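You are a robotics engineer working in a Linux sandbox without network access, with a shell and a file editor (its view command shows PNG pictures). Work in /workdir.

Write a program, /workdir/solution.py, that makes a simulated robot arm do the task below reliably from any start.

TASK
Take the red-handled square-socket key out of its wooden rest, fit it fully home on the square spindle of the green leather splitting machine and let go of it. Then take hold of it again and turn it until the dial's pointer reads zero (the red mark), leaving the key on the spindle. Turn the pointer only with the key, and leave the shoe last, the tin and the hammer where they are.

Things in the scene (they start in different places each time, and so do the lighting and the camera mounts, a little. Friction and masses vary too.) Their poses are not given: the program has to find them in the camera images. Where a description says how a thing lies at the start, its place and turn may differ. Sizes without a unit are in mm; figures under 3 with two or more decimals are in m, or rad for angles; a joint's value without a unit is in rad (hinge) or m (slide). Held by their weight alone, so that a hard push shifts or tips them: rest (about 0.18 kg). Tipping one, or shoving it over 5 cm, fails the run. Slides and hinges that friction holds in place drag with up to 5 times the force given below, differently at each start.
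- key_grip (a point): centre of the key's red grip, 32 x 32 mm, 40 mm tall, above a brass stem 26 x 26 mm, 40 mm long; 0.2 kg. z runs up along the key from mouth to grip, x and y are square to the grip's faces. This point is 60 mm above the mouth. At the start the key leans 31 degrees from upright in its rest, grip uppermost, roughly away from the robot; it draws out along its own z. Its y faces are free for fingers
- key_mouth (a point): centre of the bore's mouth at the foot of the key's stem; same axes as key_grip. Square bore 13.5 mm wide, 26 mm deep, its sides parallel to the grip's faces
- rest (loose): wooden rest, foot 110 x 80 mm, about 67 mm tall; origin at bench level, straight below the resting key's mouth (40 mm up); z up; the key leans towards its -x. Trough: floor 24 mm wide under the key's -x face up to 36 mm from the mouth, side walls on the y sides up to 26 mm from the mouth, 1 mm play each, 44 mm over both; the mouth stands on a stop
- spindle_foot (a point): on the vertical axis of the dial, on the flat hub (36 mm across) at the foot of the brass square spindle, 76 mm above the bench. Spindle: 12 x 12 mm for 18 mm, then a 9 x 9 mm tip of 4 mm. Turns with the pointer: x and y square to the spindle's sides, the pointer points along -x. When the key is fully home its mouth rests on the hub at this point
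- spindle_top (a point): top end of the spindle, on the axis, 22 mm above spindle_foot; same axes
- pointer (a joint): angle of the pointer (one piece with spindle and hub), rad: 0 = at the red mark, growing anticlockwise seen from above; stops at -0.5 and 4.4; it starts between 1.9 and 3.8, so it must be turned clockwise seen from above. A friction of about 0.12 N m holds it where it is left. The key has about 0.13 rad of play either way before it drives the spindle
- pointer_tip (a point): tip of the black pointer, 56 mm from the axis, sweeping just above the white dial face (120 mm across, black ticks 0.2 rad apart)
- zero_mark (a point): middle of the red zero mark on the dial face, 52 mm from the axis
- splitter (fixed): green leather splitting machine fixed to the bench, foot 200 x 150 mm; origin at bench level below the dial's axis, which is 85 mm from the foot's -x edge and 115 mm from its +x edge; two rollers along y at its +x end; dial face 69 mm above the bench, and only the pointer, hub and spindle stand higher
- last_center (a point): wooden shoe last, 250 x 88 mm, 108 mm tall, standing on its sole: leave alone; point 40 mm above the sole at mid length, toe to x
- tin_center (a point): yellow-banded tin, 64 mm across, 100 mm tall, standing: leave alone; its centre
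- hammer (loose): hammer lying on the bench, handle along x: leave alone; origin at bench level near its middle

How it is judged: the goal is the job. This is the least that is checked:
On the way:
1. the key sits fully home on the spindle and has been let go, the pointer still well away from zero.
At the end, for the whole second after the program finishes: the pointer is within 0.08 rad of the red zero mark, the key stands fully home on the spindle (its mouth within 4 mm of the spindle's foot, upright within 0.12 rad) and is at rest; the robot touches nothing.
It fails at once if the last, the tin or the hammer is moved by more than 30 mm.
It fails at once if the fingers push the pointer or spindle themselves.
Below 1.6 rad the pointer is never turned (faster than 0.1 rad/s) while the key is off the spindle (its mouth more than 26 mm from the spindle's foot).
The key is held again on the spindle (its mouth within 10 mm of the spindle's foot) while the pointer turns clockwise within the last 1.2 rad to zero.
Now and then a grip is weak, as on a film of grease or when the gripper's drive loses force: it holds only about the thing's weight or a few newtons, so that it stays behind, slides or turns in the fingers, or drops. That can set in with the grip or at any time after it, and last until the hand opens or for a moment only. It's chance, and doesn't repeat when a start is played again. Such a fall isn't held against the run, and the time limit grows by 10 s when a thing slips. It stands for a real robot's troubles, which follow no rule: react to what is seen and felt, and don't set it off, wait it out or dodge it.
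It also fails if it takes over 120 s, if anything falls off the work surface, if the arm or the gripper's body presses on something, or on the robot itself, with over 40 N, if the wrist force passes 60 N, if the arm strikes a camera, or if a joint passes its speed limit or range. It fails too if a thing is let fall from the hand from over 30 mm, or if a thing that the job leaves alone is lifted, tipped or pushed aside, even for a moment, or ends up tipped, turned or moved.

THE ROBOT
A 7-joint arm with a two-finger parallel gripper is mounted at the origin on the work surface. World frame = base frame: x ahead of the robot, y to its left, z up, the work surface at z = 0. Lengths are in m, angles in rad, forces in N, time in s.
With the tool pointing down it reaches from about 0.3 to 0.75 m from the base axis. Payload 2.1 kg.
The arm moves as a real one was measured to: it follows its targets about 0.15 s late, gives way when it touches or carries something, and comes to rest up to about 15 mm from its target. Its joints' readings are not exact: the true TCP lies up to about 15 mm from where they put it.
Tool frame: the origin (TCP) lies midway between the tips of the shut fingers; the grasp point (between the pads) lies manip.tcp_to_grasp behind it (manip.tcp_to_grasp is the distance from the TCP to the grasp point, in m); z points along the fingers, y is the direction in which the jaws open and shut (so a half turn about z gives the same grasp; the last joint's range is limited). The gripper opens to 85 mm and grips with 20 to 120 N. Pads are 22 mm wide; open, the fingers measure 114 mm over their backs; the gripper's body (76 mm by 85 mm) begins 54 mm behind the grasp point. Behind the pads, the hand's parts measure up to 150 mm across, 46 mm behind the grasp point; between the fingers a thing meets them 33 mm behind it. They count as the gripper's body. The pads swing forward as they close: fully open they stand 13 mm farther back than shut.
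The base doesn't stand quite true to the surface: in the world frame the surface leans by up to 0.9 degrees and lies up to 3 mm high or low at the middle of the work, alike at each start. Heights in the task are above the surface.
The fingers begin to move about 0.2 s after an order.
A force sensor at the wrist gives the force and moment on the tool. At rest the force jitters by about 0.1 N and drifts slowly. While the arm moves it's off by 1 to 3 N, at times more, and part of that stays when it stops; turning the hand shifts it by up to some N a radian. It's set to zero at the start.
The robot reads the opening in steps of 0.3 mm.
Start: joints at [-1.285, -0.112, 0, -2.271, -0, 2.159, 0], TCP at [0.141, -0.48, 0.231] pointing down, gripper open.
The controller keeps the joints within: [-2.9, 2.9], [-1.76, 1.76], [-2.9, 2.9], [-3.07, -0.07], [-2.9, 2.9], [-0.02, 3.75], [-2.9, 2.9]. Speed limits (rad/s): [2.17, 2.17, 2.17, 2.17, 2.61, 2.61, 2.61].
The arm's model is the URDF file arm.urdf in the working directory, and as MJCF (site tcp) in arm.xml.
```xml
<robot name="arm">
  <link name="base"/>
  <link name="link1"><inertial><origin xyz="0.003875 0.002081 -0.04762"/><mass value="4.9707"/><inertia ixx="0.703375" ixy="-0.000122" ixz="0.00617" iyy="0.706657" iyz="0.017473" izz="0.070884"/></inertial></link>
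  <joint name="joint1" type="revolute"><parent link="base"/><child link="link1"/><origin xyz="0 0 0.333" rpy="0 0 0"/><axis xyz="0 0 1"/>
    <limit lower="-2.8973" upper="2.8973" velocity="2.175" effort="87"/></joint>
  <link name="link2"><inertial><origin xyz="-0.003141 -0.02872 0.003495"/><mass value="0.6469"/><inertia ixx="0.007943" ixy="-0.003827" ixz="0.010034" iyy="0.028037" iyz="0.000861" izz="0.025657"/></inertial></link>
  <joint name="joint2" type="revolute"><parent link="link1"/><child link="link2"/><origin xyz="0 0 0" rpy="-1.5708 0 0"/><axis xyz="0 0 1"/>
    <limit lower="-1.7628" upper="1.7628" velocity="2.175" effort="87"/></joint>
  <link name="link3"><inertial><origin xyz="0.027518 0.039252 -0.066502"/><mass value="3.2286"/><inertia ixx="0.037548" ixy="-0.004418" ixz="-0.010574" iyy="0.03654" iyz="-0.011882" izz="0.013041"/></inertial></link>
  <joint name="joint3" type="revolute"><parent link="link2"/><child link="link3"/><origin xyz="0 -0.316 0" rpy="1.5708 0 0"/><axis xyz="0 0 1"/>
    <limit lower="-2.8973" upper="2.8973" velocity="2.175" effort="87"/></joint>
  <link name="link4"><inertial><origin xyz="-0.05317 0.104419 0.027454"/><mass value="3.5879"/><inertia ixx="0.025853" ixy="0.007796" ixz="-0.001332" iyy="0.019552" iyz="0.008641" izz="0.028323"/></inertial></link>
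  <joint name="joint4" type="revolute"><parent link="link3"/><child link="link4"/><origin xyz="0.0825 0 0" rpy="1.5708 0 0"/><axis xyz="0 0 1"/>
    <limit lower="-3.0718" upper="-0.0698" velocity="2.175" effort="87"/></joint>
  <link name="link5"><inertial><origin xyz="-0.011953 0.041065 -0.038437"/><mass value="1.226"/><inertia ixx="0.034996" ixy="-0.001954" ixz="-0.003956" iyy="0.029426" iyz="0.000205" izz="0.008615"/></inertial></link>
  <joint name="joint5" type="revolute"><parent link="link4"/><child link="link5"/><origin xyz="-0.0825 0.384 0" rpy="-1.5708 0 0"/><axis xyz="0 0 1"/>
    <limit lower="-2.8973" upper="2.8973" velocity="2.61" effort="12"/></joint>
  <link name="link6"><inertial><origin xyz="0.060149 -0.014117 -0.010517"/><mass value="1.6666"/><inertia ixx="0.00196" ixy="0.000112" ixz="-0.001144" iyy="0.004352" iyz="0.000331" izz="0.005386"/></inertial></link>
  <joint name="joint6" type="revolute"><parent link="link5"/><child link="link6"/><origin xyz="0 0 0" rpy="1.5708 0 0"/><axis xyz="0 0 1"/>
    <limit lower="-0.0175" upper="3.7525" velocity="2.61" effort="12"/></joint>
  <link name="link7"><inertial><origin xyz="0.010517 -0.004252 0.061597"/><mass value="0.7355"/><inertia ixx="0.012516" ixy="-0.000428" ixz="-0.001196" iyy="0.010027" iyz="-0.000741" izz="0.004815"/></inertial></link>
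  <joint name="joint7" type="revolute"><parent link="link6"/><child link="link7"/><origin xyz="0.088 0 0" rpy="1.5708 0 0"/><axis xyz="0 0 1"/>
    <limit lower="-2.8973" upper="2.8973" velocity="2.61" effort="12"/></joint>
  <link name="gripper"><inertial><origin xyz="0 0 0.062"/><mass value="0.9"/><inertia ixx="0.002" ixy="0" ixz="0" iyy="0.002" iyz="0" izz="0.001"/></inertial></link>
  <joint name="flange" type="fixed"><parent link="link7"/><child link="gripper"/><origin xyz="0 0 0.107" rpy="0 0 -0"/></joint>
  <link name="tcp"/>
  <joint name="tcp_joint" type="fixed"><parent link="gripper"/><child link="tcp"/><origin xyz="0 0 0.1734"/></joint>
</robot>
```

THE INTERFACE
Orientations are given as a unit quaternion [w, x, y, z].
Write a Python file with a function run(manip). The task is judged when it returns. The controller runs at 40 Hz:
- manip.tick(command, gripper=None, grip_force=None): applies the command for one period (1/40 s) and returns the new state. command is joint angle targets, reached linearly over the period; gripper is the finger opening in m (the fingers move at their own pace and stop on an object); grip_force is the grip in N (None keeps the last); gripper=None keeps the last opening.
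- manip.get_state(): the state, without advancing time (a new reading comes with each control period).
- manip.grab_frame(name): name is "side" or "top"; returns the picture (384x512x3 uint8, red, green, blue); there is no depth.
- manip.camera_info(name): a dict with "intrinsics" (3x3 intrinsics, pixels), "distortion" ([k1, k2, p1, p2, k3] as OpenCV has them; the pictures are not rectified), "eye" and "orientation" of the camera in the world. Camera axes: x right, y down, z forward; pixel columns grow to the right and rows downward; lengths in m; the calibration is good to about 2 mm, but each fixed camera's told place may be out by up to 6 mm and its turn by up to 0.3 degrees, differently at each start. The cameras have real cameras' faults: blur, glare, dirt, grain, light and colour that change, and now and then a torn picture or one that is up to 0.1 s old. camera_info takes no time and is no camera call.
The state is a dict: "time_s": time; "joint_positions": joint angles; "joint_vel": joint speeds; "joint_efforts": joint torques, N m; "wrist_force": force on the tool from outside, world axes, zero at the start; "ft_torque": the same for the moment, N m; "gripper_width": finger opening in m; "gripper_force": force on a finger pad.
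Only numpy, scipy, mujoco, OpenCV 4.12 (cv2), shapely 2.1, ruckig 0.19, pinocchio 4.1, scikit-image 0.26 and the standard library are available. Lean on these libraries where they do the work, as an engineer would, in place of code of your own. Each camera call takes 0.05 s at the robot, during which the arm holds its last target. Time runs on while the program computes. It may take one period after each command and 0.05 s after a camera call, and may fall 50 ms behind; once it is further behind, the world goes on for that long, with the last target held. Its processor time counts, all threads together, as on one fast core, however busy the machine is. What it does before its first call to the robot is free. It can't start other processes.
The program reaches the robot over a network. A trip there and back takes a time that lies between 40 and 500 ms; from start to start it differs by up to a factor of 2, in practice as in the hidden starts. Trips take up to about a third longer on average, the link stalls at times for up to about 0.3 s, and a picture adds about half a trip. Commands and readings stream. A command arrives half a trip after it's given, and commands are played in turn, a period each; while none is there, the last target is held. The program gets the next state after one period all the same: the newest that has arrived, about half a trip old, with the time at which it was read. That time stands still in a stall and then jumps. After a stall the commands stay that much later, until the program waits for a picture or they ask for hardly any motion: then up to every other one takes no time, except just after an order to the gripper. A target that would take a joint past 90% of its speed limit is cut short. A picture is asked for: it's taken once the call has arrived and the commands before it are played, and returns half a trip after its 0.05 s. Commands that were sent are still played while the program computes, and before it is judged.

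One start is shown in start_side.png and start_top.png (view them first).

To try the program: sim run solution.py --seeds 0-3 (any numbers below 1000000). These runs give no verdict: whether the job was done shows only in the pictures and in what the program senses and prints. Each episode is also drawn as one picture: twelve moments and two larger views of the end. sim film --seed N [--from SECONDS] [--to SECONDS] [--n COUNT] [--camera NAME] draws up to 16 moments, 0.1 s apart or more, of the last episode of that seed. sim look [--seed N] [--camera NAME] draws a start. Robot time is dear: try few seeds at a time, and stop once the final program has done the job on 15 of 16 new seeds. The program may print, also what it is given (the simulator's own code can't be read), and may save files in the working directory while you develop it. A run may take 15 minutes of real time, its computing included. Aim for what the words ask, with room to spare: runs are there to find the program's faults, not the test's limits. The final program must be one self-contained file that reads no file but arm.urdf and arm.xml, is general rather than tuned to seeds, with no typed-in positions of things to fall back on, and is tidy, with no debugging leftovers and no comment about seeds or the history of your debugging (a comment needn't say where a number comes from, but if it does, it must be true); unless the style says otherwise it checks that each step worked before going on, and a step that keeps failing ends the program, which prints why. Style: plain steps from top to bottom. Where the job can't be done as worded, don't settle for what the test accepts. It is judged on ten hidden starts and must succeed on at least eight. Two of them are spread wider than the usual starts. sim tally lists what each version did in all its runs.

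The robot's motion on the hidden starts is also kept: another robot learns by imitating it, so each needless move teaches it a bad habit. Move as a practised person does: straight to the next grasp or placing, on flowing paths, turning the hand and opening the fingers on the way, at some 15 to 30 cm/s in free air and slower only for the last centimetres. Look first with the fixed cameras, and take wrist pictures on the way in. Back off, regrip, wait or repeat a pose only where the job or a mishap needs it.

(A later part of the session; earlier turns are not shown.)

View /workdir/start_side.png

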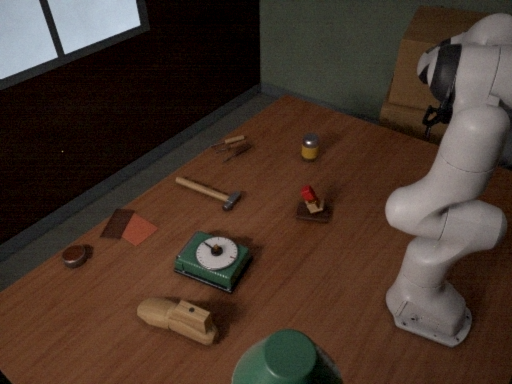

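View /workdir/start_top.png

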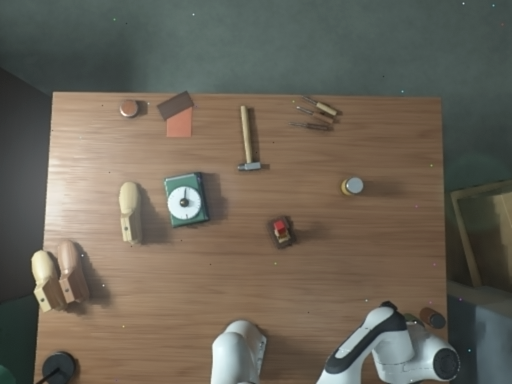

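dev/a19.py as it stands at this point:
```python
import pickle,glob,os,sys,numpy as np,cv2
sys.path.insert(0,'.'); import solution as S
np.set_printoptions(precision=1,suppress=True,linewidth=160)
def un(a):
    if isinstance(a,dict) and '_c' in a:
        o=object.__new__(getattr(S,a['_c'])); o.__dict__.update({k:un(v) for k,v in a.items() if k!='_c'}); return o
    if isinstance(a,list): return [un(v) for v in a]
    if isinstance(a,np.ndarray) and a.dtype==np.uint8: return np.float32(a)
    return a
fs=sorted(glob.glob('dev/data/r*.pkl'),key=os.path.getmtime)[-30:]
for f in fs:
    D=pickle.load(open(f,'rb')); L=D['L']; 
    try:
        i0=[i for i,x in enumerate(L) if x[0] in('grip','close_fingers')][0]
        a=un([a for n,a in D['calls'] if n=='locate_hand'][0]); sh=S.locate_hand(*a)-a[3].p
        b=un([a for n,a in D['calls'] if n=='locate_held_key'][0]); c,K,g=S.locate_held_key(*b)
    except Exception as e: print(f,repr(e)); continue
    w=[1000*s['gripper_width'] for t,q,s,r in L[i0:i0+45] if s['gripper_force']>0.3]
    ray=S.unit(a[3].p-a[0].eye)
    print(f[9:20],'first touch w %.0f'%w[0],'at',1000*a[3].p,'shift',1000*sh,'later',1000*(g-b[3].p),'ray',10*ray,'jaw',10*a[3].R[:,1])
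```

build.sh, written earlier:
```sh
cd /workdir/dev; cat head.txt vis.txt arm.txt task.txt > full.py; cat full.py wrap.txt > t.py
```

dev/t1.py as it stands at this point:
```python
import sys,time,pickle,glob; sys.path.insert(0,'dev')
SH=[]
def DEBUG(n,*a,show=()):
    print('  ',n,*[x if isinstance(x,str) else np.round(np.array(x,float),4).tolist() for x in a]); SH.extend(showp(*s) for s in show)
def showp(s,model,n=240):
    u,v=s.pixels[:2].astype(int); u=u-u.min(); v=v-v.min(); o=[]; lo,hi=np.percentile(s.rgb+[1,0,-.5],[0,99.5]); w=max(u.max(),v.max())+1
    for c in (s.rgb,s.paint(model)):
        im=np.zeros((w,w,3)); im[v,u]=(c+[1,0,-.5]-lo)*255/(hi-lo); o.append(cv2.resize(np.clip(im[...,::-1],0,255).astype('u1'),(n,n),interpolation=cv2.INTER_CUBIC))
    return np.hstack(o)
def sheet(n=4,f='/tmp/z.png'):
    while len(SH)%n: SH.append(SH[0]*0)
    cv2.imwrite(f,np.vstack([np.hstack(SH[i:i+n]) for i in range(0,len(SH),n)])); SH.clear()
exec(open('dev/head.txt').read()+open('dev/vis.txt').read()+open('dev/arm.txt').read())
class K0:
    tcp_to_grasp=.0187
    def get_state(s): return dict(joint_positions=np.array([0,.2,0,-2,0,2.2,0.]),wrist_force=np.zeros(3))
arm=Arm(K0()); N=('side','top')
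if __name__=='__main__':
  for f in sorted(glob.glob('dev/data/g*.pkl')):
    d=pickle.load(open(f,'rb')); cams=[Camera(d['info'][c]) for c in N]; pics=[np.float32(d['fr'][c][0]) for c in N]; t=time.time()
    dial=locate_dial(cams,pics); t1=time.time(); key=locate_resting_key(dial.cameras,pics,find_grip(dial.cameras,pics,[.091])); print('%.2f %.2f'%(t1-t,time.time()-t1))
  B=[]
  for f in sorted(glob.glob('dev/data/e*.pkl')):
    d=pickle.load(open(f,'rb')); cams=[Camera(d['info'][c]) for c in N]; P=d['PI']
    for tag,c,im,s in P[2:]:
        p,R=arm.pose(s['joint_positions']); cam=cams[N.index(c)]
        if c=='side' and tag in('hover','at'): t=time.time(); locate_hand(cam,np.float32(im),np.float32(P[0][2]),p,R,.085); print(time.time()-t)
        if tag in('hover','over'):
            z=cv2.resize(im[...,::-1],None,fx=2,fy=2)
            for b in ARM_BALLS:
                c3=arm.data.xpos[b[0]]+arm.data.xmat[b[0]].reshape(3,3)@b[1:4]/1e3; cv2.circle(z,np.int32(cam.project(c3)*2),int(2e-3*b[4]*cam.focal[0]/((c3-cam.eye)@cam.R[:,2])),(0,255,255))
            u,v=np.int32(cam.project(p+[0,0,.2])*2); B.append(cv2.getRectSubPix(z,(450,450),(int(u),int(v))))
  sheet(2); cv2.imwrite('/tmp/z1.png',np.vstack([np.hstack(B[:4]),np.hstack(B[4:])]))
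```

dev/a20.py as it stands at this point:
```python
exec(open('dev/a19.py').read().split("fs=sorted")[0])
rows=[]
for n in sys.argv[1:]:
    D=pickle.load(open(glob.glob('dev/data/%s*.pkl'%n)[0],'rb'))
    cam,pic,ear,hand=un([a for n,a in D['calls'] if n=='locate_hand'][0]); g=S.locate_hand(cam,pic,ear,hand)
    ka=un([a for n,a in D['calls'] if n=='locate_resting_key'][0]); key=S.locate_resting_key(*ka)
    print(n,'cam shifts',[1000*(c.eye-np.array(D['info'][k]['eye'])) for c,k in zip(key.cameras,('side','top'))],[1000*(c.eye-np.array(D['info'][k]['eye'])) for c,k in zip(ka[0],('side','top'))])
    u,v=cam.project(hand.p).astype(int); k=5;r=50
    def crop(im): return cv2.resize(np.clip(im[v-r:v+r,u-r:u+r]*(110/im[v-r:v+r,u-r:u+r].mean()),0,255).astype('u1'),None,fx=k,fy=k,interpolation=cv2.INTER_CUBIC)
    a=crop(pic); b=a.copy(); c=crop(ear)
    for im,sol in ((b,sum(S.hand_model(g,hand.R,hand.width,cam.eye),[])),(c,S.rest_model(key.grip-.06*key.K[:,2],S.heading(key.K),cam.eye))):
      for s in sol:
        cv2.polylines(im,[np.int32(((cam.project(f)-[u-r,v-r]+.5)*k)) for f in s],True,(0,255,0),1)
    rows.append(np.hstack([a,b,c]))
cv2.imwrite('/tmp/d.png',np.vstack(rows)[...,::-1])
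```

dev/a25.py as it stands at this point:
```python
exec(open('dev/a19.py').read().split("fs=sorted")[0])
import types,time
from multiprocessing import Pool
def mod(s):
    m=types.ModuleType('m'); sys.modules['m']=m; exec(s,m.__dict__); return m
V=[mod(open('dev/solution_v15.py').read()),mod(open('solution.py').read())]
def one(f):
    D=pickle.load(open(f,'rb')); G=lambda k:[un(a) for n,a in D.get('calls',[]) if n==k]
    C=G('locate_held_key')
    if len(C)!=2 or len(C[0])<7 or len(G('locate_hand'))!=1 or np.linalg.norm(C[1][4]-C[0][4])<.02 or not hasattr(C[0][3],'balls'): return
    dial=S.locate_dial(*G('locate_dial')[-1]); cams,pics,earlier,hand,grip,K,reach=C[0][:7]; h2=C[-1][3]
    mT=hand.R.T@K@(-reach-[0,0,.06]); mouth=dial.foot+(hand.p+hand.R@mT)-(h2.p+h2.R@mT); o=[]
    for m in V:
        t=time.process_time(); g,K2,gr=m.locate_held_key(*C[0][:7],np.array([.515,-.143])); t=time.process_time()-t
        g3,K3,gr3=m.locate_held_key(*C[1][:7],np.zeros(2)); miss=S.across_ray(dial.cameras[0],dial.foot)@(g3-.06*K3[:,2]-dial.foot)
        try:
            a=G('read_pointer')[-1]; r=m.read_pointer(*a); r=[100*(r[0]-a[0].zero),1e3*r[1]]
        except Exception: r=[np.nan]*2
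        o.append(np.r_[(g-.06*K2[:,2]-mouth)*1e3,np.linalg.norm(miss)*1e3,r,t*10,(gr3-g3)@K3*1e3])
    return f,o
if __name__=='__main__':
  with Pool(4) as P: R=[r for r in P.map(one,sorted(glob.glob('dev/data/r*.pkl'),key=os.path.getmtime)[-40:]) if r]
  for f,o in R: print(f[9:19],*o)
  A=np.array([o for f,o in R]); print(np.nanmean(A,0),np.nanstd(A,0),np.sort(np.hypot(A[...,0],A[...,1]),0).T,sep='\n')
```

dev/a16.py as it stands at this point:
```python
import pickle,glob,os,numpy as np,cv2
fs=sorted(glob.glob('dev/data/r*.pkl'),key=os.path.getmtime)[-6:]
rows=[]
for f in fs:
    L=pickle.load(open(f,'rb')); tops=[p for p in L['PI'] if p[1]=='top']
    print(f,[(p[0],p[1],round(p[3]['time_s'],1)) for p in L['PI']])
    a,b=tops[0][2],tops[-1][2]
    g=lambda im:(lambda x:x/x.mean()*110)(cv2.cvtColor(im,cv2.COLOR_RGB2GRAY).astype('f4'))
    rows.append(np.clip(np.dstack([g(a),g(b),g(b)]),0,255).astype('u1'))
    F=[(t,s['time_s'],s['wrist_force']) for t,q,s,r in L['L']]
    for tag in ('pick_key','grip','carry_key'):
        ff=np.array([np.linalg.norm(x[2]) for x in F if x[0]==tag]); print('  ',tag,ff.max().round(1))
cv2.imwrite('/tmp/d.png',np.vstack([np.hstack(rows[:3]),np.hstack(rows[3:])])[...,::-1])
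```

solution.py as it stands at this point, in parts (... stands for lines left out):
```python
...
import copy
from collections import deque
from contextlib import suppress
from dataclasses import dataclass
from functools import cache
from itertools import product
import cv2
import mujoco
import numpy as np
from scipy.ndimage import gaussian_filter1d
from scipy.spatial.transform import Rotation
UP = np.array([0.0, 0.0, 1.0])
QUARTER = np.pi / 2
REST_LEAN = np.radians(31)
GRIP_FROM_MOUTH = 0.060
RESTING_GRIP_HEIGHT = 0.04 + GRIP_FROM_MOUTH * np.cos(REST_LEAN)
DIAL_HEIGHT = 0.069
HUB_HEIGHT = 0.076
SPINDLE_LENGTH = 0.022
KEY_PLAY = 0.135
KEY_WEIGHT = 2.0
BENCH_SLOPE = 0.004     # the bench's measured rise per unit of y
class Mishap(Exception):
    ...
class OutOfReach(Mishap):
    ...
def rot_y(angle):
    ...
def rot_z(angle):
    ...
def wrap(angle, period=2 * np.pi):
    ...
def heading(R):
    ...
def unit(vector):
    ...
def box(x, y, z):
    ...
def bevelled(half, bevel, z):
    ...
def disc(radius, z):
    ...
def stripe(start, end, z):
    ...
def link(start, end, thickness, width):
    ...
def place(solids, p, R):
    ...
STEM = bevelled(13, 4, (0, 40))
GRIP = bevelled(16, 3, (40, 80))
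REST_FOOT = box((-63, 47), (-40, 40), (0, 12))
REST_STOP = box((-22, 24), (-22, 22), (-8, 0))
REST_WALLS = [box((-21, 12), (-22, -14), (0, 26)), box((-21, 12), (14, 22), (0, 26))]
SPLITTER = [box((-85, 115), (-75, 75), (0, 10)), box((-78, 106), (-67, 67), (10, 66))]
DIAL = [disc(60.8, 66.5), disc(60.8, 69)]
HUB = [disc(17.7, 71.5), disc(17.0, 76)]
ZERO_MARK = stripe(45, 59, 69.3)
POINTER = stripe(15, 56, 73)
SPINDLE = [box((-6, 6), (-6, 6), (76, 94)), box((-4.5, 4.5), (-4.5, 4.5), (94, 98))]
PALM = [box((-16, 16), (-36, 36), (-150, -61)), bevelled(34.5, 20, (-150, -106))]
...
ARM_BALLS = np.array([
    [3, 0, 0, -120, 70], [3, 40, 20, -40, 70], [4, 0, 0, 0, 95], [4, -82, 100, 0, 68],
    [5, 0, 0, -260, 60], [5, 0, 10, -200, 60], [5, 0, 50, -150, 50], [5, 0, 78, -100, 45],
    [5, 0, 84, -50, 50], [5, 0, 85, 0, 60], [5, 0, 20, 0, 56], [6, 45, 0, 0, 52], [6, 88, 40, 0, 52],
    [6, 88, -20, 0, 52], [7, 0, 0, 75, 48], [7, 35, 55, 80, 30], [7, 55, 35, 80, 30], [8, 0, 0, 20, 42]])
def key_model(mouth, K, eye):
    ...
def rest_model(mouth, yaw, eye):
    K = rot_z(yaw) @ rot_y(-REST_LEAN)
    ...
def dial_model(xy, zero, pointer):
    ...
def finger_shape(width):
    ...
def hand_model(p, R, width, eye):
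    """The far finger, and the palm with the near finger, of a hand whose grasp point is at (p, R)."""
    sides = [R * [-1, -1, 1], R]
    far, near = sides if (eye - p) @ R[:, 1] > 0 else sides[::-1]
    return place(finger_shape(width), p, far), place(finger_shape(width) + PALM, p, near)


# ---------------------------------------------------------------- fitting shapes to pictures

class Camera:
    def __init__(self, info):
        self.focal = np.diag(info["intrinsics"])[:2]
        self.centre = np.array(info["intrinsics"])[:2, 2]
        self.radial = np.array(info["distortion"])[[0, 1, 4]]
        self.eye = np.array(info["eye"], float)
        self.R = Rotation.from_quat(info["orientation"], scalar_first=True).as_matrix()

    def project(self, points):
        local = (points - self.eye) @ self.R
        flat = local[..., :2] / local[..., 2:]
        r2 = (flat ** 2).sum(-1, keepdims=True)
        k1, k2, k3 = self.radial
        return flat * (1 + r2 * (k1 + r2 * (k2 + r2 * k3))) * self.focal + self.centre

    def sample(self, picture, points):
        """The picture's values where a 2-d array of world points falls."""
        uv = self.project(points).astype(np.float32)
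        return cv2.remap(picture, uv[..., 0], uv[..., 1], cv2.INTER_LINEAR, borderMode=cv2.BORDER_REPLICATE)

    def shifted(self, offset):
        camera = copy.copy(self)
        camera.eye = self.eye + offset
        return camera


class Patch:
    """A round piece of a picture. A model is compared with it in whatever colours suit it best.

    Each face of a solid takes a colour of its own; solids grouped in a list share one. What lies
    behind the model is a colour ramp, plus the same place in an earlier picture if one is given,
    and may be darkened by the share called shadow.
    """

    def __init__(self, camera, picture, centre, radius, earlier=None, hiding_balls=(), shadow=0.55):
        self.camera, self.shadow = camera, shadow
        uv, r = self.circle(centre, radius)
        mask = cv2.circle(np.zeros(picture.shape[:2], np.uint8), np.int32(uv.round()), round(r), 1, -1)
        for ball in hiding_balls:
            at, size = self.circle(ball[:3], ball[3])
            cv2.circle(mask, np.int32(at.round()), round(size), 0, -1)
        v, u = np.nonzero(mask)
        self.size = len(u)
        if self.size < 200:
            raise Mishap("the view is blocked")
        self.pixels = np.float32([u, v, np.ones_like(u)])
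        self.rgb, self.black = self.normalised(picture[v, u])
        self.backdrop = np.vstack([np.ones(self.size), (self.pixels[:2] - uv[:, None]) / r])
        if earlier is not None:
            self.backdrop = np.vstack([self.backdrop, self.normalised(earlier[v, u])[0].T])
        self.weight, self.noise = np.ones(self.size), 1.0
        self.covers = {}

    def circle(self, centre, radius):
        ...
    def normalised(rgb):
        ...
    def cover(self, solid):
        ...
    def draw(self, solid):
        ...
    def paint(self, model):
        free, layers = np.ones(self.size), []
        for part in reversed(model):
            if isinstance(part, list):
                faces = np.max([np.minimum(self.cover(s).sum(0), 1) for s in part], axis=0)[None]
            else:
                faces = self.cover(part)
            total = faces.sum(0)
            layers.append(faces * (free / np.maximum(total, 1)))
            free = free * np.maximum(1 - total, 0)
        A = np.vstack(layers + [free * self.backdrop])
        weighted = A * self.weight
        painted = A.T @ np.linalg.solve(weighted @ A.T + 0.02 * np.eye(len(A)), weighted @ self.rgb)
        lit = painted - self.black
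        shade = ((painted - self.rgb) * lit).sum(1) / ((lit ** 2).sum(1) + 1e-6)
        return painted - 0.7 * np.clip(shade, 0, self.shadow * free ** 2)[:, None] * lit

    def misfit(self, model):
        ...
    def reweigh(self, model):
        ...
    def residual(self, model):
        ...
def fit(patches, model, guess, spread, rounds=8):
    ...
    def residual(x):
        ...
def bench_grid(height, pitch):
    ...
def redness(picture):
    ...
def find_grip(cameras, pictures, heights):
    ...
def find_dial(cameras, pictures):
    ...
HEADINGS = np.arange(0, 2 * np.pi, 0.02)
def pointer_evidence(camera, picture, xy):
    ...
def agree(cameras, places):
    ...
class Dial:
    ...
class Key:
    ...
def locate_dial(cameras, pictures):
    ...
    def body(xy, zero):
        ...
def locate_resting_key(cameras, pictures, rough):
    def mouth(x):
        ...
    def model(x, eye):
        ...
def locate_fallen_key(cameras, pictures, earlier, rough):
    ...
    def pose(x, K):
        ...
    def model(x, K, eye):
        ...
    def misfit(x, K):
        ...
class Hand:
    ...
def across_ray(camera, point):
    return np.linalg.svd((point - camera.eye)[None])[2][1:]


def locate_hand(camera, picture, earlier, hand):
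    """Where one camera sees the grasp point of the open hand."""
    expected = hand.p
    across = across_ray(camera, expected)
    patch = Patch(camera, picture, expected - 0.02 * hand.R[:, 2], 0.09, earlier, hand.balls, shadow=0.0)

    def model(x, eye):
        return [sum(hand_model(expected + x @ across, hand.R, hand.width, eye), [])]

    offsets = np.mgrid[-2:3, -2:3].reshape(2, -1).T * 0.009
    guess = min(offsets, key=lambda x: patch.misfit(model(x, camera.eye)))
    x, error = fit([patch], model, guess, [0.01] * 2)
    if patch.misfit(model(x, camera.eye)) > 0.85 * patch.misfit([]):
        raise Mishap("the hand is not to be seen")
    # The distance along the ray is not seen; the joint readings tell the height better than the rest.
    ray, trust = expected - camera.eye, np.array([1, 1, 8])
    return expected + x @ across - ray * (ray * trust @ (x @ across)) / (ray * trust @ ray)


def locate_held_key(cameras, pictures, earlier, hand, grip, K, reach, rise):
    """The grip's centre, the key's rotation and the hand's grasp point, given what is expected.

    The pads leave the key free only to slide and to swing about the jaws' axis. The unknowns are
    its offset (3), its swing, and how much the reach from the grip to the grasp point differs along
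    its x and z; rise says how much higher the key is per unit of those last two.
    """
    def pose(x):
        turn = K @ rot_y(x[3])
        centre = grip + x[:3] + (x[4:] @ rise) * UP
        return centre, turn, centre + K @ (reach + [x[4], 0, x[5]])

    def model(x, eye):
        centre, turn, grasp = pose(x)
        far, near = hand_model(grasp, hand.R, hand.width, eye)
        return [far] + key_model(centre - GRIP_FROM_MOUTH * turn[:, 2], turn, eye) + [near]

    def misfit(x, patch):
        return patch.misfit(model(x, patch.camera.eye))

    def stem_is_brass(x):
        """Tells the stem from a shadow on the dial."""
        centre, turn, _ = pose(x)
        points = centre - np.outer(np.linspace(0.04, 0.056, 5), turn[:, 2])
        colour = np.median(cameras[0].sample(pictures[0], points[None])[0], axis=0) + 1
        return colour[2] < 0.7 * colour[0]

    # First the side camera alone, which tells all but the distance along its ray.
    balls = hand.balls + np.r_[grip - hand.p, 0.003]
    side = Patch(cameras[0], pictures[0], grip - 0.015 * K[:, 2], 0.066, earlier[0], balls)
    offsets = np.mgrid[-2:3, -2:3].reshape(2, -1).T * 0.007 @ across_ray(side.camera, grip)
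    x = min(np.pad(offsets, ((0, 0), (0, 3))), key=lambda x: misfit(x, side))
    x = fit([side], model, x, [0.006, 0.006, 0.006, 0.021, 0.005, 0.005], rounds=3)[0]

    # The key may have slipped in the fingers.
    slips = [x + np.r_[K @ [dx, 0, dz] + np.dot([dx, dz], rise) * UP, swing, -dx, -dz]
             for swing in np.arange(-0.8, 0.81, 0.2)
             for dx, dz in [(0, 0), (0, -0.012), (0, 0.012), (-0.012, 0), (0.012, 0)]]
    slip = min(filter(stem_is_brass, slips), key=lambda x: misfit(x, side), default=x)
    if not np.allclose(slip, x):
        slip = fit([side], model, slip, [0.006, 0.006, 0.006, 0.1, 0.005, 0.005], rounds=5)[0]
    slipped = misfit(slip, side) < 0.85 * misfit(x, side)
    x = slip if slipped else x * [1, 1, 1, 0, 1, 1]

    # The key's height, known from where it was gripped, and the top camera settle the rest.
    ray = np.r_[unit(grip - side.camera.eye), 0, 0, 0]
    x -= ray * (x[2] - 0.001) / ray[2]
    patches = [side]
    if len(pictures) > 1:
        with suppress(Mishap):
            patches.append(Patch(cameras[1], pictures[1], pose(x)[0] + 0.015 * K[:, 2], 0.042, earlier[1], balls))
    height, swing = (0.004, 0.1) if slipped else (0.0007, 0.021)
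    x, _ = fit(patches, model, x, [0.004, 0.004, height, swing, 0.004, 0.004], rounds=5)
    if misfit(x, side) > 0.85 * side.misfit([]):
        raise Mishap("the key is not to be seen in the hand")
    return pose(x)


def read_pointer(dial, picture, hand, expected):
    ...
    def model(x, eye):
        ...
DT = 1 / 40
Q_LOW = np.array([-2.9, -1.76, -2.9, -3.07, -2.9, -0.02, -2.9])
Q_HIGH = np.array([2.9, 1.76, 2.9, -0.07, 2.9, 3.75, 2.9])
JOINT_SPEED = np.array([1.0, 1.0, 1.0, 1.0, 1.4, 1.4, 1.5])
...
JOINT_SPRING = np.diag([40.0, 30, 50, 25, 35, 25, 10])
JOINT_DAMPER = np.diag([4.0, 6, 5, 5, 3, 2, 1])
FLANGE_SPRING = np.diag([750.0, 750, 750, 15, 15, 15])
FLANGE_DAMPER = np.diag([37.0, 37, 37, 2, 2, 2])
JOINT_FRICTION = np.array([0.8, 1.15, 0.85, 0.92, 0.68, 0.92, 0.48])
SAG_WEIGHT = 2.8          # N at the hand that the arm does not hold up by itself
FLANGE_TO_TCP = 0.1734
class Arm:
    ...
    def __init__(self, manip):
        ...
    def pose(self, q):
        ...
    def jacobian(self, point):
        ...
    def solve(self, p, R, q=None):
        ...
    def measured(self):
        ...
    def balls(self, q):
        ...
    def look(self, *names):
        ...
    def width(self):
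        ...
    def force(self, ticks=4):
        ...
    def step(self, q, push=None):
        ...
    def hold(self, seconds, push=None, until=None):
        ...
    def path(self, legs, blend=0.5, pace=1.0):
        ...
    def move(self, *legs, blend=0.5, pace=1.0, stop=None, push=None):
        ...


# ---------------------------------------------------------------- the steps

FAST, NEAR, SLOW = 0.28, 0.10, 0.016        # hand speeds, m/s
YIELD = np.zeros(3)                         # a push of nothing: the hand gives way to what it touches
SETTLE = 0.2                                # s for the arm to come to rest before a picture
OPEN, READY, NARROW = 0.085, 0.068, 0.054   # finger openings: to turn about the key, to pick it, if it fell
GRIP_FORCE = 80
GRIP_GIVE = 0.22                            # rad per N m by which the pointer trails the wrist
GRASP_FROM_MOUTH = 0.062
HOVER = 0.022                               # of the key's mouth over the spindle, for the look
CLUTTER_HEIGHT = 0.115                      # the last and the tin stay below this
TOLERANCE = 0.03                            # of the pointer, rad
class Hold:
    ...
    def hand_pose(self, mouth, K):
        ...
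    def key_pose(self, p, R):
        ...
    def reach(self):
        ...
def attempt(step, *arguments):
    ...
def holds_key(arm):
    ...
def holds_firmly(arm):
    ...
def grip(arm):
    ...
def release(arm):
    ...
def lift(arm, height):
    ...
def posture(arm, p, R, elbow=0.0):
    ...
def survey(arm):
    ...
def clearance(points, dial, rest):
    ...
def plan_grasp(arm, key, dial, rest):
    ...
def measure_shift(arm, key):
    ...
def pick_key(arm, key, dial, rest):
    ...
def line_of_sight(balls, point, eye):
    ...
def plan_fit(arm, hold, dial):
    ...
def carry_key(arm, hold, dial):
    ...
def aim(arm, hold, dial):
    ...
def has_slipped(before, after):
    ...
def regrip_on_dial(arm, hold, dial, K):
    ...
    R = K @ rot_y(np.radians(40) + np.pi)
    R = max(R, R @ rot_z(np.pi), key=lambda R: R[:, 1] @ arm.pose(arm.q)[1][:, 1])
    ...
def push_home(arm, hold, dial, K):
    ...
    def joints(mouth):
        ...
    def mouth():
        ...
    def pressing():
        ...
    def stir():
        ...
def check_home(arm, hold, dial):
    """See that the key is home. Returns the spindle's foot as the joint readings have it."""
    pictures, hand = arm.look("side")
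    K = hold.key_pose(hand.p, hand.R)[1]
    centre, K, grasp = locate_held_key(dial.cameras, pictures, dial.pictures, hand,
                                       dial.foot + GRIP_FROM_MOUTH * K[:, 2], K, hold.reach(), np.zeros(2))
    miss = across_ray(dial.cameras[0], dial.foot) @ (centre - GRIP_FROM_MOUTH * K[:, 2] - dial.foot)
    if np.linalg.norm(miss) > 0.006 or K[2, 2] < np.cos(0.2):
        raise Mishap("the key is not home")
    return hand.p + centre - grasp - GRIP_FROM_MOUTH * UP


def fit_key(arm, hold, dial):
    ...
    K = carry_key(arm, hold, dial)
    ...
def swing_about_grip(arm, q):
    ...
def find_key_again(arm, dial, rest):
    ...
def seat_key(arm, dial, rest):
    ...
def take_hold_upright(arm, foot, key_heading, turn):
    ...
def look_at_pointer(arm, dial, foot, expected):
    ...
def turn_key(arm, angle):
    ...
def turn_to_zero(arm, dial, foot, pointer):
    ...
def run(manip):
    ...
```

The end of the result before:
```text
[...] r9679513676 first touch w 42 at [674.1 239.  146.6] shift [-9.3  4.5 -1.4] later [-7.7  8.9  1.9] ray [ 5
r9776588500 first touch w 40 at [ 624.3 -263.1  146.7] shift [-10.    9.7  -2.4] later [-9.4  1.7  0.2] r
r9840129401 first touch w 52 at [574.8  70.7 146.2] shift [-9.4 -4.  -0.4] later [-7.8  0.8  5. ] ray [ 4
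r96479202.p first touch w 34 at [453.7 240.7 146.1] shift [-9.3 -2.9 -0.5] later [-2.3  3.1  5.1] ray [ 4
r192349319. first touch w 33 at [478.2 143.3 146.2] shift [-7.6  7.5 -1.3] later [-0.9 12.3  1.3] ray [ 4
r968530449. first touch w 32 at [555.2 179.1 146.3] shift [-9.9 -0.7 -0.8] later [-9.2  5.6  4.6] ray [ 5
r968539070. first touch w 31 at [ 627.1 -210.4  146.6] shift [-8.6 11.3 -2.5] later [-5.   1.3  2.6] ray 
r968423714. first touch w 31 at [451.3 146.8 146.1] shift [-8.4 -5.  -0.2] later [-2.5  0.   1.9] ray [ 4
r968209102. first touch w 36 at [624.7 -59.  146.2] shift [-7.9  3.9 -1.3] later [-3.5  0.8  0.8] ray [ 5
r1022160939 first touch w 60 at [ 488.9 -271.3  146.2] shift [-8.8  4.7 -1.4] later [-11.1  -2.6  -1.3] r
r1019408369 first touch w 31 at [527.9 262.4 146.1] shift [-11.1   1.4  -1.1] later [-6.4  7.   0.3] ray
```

```bash
cd /workdir && python - <<'E'
def edit(f,*pairs):
    s=open(f).read()
    for a,b in pairs:
        assert s.count(a)==1,a; s=s.replace(a,b)
    open(f,'w').write(s)
edit('dev/vis.txt',("shadow=0.55):\n        self.camera, self.shadow = camera, shadow\n","shadows=True):\n        self.camera = camera\n        self.deepest_shade = 0.55 if shadows else 0.0\n"),
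 ("self.shadow * free","self.deepest_shade * free"),("shadow=0.0)","shadows=False)"),
 ("and may be darkened by the share called shadow.","and may lie in shadow (not allowed for when the thing sought is itself dark)."),
 ("    x, error = fit([patch], model, guess, [0.01] * 2)","    x, _ = fit([patch], model, guess, [0.01] * 2)"),
 ("""    slips = [x + np.r_[K @""","""    slips = [x + np.r_[K @"""),
 ("""            patches.append(Patch(cameras[1], pictures[1], pose(x)[0] + 0.015 * K[:, 2], 0.042, earlier[1], balls))""","""            patches.append(Patch(cameras[1], pictures[1], pose(x)[0] + 0.015 * K[:, 2], 0.042, earlier[1], balls))"""))
edit('dev/task.txt',("0.085, 0.068, 0.054","0.085, 0.076, 0.054"))
E
sh dev/build.sh; awk 'length>120{print FILENAME": "FNR}' solution.py; python -m pyflakes solution.py 2>&1 | head; sim run dev/i_drop.py --seeds 8,13 | grep -v -e ' dial ' -e 'slip?' -e ' rest ' -e ' held ' -e ' plan ' -e ' hand ' -e printed
```

```text
seed 8: ran (46.64 s, 2.62 s of it while the program computed)
  peaks (forces smoothed over 0.04 s; joint_speed as a share of its limit): {'wrist_N': 14.41, 'joint_speed': 0.6}
    r1556166803
    INJECT drop
    looking for the key again: the key slipped out of the fingers
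    10.7 rough [0.59, -0.032, 0.02]
    11.6 fallen [0.5878, -0.0355, 0.0133] [[0.001, 0.9798, 0.1999], [0.0627, -0.1995, 0.9779], [0.998, 0.0116, -0.0616]] 0.0767
    22.1 touch [-0.0009, 0.0001, 0.0013] [-1.102, -0.7021, 2.343]
    24.3 in 2.25 [0.0022, -0.0068, -0.0049]
    26.1 truth [0.0018, -0.0066, 0.0013] [0.0021, -0.0061, 0.0043] [0.0126, 0.0, 0.0103] [-0.0062, -0.0006] [0.0096, -0.0034, 0.9999] [-0.321, 3.5519, 7.5425]
    fitting again: the key is not home
    29.9 touch [-0.0004, -0.0002, 0.0006] [-0.188, -0.6977, 3.2064]
    32.1 in 2.2 [-0.0008, -0.0056, -0.0056]
    33.9 truth [-0.0011, -0.004, 0.0008] [0.0004, -0.0045, 0.0044] [0.0112, 0.0, 0.011] [-0.0059, -0.001] [-0.0082, 0.0069, 0.9999] [1.6651, 3.7065, 6.3322]
    39.2 turn -2.2466 0.0
    39.6 pointer 0.073 [0.0005, -0.0001] exp 0.0 0.0641 0.0043 0.2131 0.0626
    40.4 turn -0.0669 0.0
    40.9 pointer 0.0093 [0.0006, 0.0007] exp 0.0 0.0041 0.0043 0.2408 0.0631
    42.6 pointer 0.0081 [-0.0002, -0.0003] exp 0.0032 0.0041 0.004 0.2391 0.0506
    Done: the key is on the spindle and the pointer reads +0.002 rad.
    45.2 AUDIT [0.008, 0.028]
    end 45.2
seed 13: ran (41.25 s, 2.42 s of it while the program computed)
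  peaks (forces smoothed over 0.04 s; joint_speed as a share of its limit): {'wrist_N': 7.72, 'joint_speed': 0.61}
    r1555992856
    INJECT drop
    looking for the key again: the key slipped out of the fingers
    12.9 rough [0.618, 0.0, 0.012]
    13.7 fallen [0.6184, -0.0056, 0.0056] [[-0.0383, 0.2875, 0.957], [0.1578, -0.9439, 0.2899], [0.9867, 0.1622, -0.0092]] 0.1715
    25.2 touch [-0.0, 0.0004, 0.0007] [-2.3352, 0.3451, 2.4045]
    27.1 in 1.875 [0.0023, -0.003, -0.0065]
    29.0 truth [0.001, -0.0039, 0.0007] [-0.0004, 0.0051, 0.0025] [0.0111, -0.0, 0.0077] [-0.0033, 0.0033] [0.0135, 0.0191, 0.9997] [-1.607, 0.1916, 3.7393]
    34.8 turn -2.7061 0.0
    35.2 pointer 0.0421 [0.0002, 0.0011] exp 0.0 0.0425 0.0067 0.2639 0.0587
    37.0 pointer 0.0466 [0.0, 0.001] exp 0.0126 0.0425 0.0069 0.263 0.0604
    Done: the key is on the spindle and the pointer reads +0.017 rad.
    39.8 AUDIT [0.04, 0.024]
    end 39.8
seed 8 drawn, picture: /workdir/pics/film_88_8.png
seed 13 drawn, picture: /workdir/pics/film_88_13.png
2 run
```

```bash
cd /workdir && cat > dev/a26.py <<'E'
exec(open('dev/a25.py').read().split("def one")[0])
rows=[]
for n in sys.argv[1:]:
  D=pickle.load(open(glob.glob('dev/data/%s*.pkl'%n)[0],'rb')); G=lambda k:[un(a) for n,a in D.get('calls',[]) if n==k]
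  dial=S.locate_dial(*G('locate_dial')[-1]); row=[]
  for C in G('locate_held_key')[:2]:
    for m in V: g,K,gr=m.locate_held_key(*C); print(1e3*(g-.06*K[:,2]-dial.foot),1e3*S.across_ray(C[0][0],dial.foot)@(g-.06*K[:,2]-dial.foot),100*K[:,2],1e3*(gr-g)@K,1e3*C[6])
    cam,pic,hand=C[0][0],C[1][0],C[3]; u,v=cam.project(g-[0,0,.02]).astype(int); k=6;r=30
    a=cv2.resize(np.clip(pic[v-r:v+r,u-r:u+r],0,255).astype('u1'),None,fx=k,fy=k,interpolation=cv2.INTER_CUBIC); b=a.copy()
    for col,sol in (((0,255,0),S.key_model(g-.06*K[:,2],K,cam.eye)),((0,255,255),sum(S.hand_model(gr,hand.R,hand.width,cam.eye),[])[:-2])):
      for s in sol: cv2.polylines(b,[np.int32(((cam.project(f)-[u-r,v-r]+.5)*k)) for f in s],True,col,1)
    row+=[a,b]
  rows.append(np.hstack(row))
cv2.imwrite('/tmp/d.png',np.vstack(rows)[...,::-1])
E
OMP_NUM_THREADS=1 python dev/a26.py r1556166803 r1555992856
```

View /tmp/d.png

```text
[ 5.2  3.6 48.3] [-6.  33.6] [ 3.4 -3.5 99.9] [11.8  0.   9.8] [8.4 0.  8. ]
[ 5.4  3.8 48.3] [-5.8 33.8] [ 3.4 -3.5 99.9] [12.6  0.  10.3] [8.4 0.  8. ]
[-3.5 -5.3  1.2] [-6.5 -0.5] [  0.9  -0.2 100. ] [8.2 0.  8.3] [12.6  0.  10.3]
[-3.5 -4.9  1.3] [-6.2 -0.6] [  1.   -0.3 100. ] [11.5  0.  10.9] [12.6  0.  10.3]
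[ 4.3  3.4 45.9] [-8.9 34.6] [-4.4 -5.8 99.7] [11.5 -0.   7.4] [9.5 0.  5.2]
[ 4.6  2.7 45.4] [-9.  34.6] [-4.3 -5.7 99.7] [11.1 -0.   7.7] [9.5 0.  5.2]
[ 1.3 -5.7  1.1] [-3.3  3.4] [  1.5   2.  100. ] [13.7 -0.   5.7] [11.1 -0.   7.7]
[ 1.3 -5.7  1.1] [-3.3  3.3] [  1.4   1.9 100. ] [13.4 -0.   5.4] [11.1 -0.   7.7]
```

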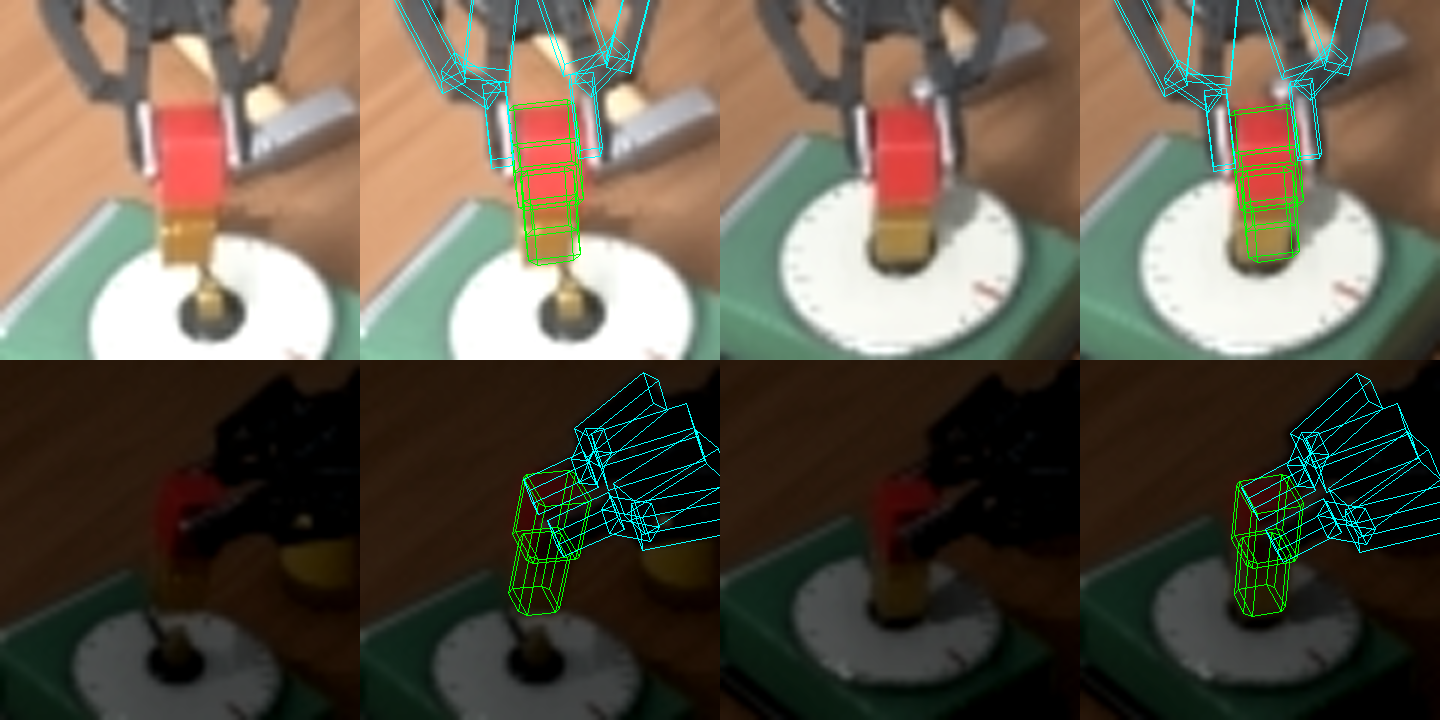

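```bash
cd /workdir && python - <<'E'
def edit(f,*pairs):
    s=open(f).read()
    for a,b in pairs:
        assert s.count(a)==1,a; s=s.replace(a,b)
    open(f,'w').write(s)
edit('dev/vis.txt',("    return np.linalg.svd((point - camera.eye)[None])[2][1:]\n",'''    """Two directions square to the camera's ray to a point: sideways and upwards."""
    ray = unit(point - camera.eye)
    sideways = unit(np.cross(ray, UP))
    return np.array([sideways, np.cross(sideways, ray)])
'''))
edit('dev/task.txt',("    miss = across_ray(dial.cameras[0], dial.foot) @","    aside, high = across_ray(dial.cameras[0], dial.foot) @"),
("np.linalg.norm(miss) > 0.006 or","abs(aside) > 0.009 or abs(high) > 0.006 or"),("hold.reach(), miss, K","hold.reach(), aside, high, K"))
E
sh dev/build.sh; awk 'length>120{print FILENAME": "FNR}' solution.py; OMP_NUM_THREADS=1 python dev/a25.py | tail -6; OMP_NUM_THREADS=1 python dev/a19.py | grep touch | cut -c1-80 | tail -11
```

```text
[[ 1.  -0.8  0.5  1.7  0.3  1.   3.9  5.7  0.   1.5]
 [ 1.1 -0.7  0.3  1.8  0.3  1.   4.3  5.4  0.   2.2]]
[[1.3 1.6 1.1 0.8 1.  0.3 0.6 3.1 0.  3.7]
 [1.1 1.5 0.9 0.9 1.  0.3 0.9 3.3 0.  4. ]]
[[0.  0.2 0.6 0.8 0.8 0.9 1.1 1.3 1.3 1.8 1.9 1.9 2.8 3.1 3.1 3.3 3.3 3.6 3.9 5.1]
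 [0.1 0.3 0.6 0.6 0.9 1.1 1.2 1.3 1.6 1.8 1.8 2.  2.2 2.4 2.5 3.1 3.1 3.4 3.9 4.8]]
r9840129401 first touch w 52 at [574.8  70.7 146.2] shift [-9.2 -4.1 -0.4] later
r96479202.p first touch w 34 at [453.7 240.7 146.1] shift [-8.6 -2.4 -0.5] later
r192349319. first touch w 33 at [478.2 143.3 146.2] shift [-7.3  8.2 -1.3] later
r968530449. first touch w 32 at [555.2 179.1 146.3] shift [-10.   -0.7  -0.8] la
r968539070. first touch w 31 at [ 627.1 -210.4  146.6] shift [-8.6 11.3 -2.5] la
r968423714. first touch w 31 at [451.3 146.8 146.1] shift [-8.  -5.1 -0.2] later
r968209102. first touch w 36 at [624.7 -59.  146.2] shift [-7.8  3.9 -1.2] later
r1022160939 first touch w 60 at [ 488.9 -271.3  146.2] shift [-8.8  4.4 -1.3] la
r1019408369 first touch w 31 at [527.9 262.4 146.1] shift [-11.3   1.4  -1.1] la
r1555992856 first touch w 31 at [589.1 254.3 146.2] shift [-6.5  2.8 -0.8] later
r1556166803 first touch w 34 at [ 508.4 -290.4  146.2] shift [-8.9 -0.4 -0.6] la
```

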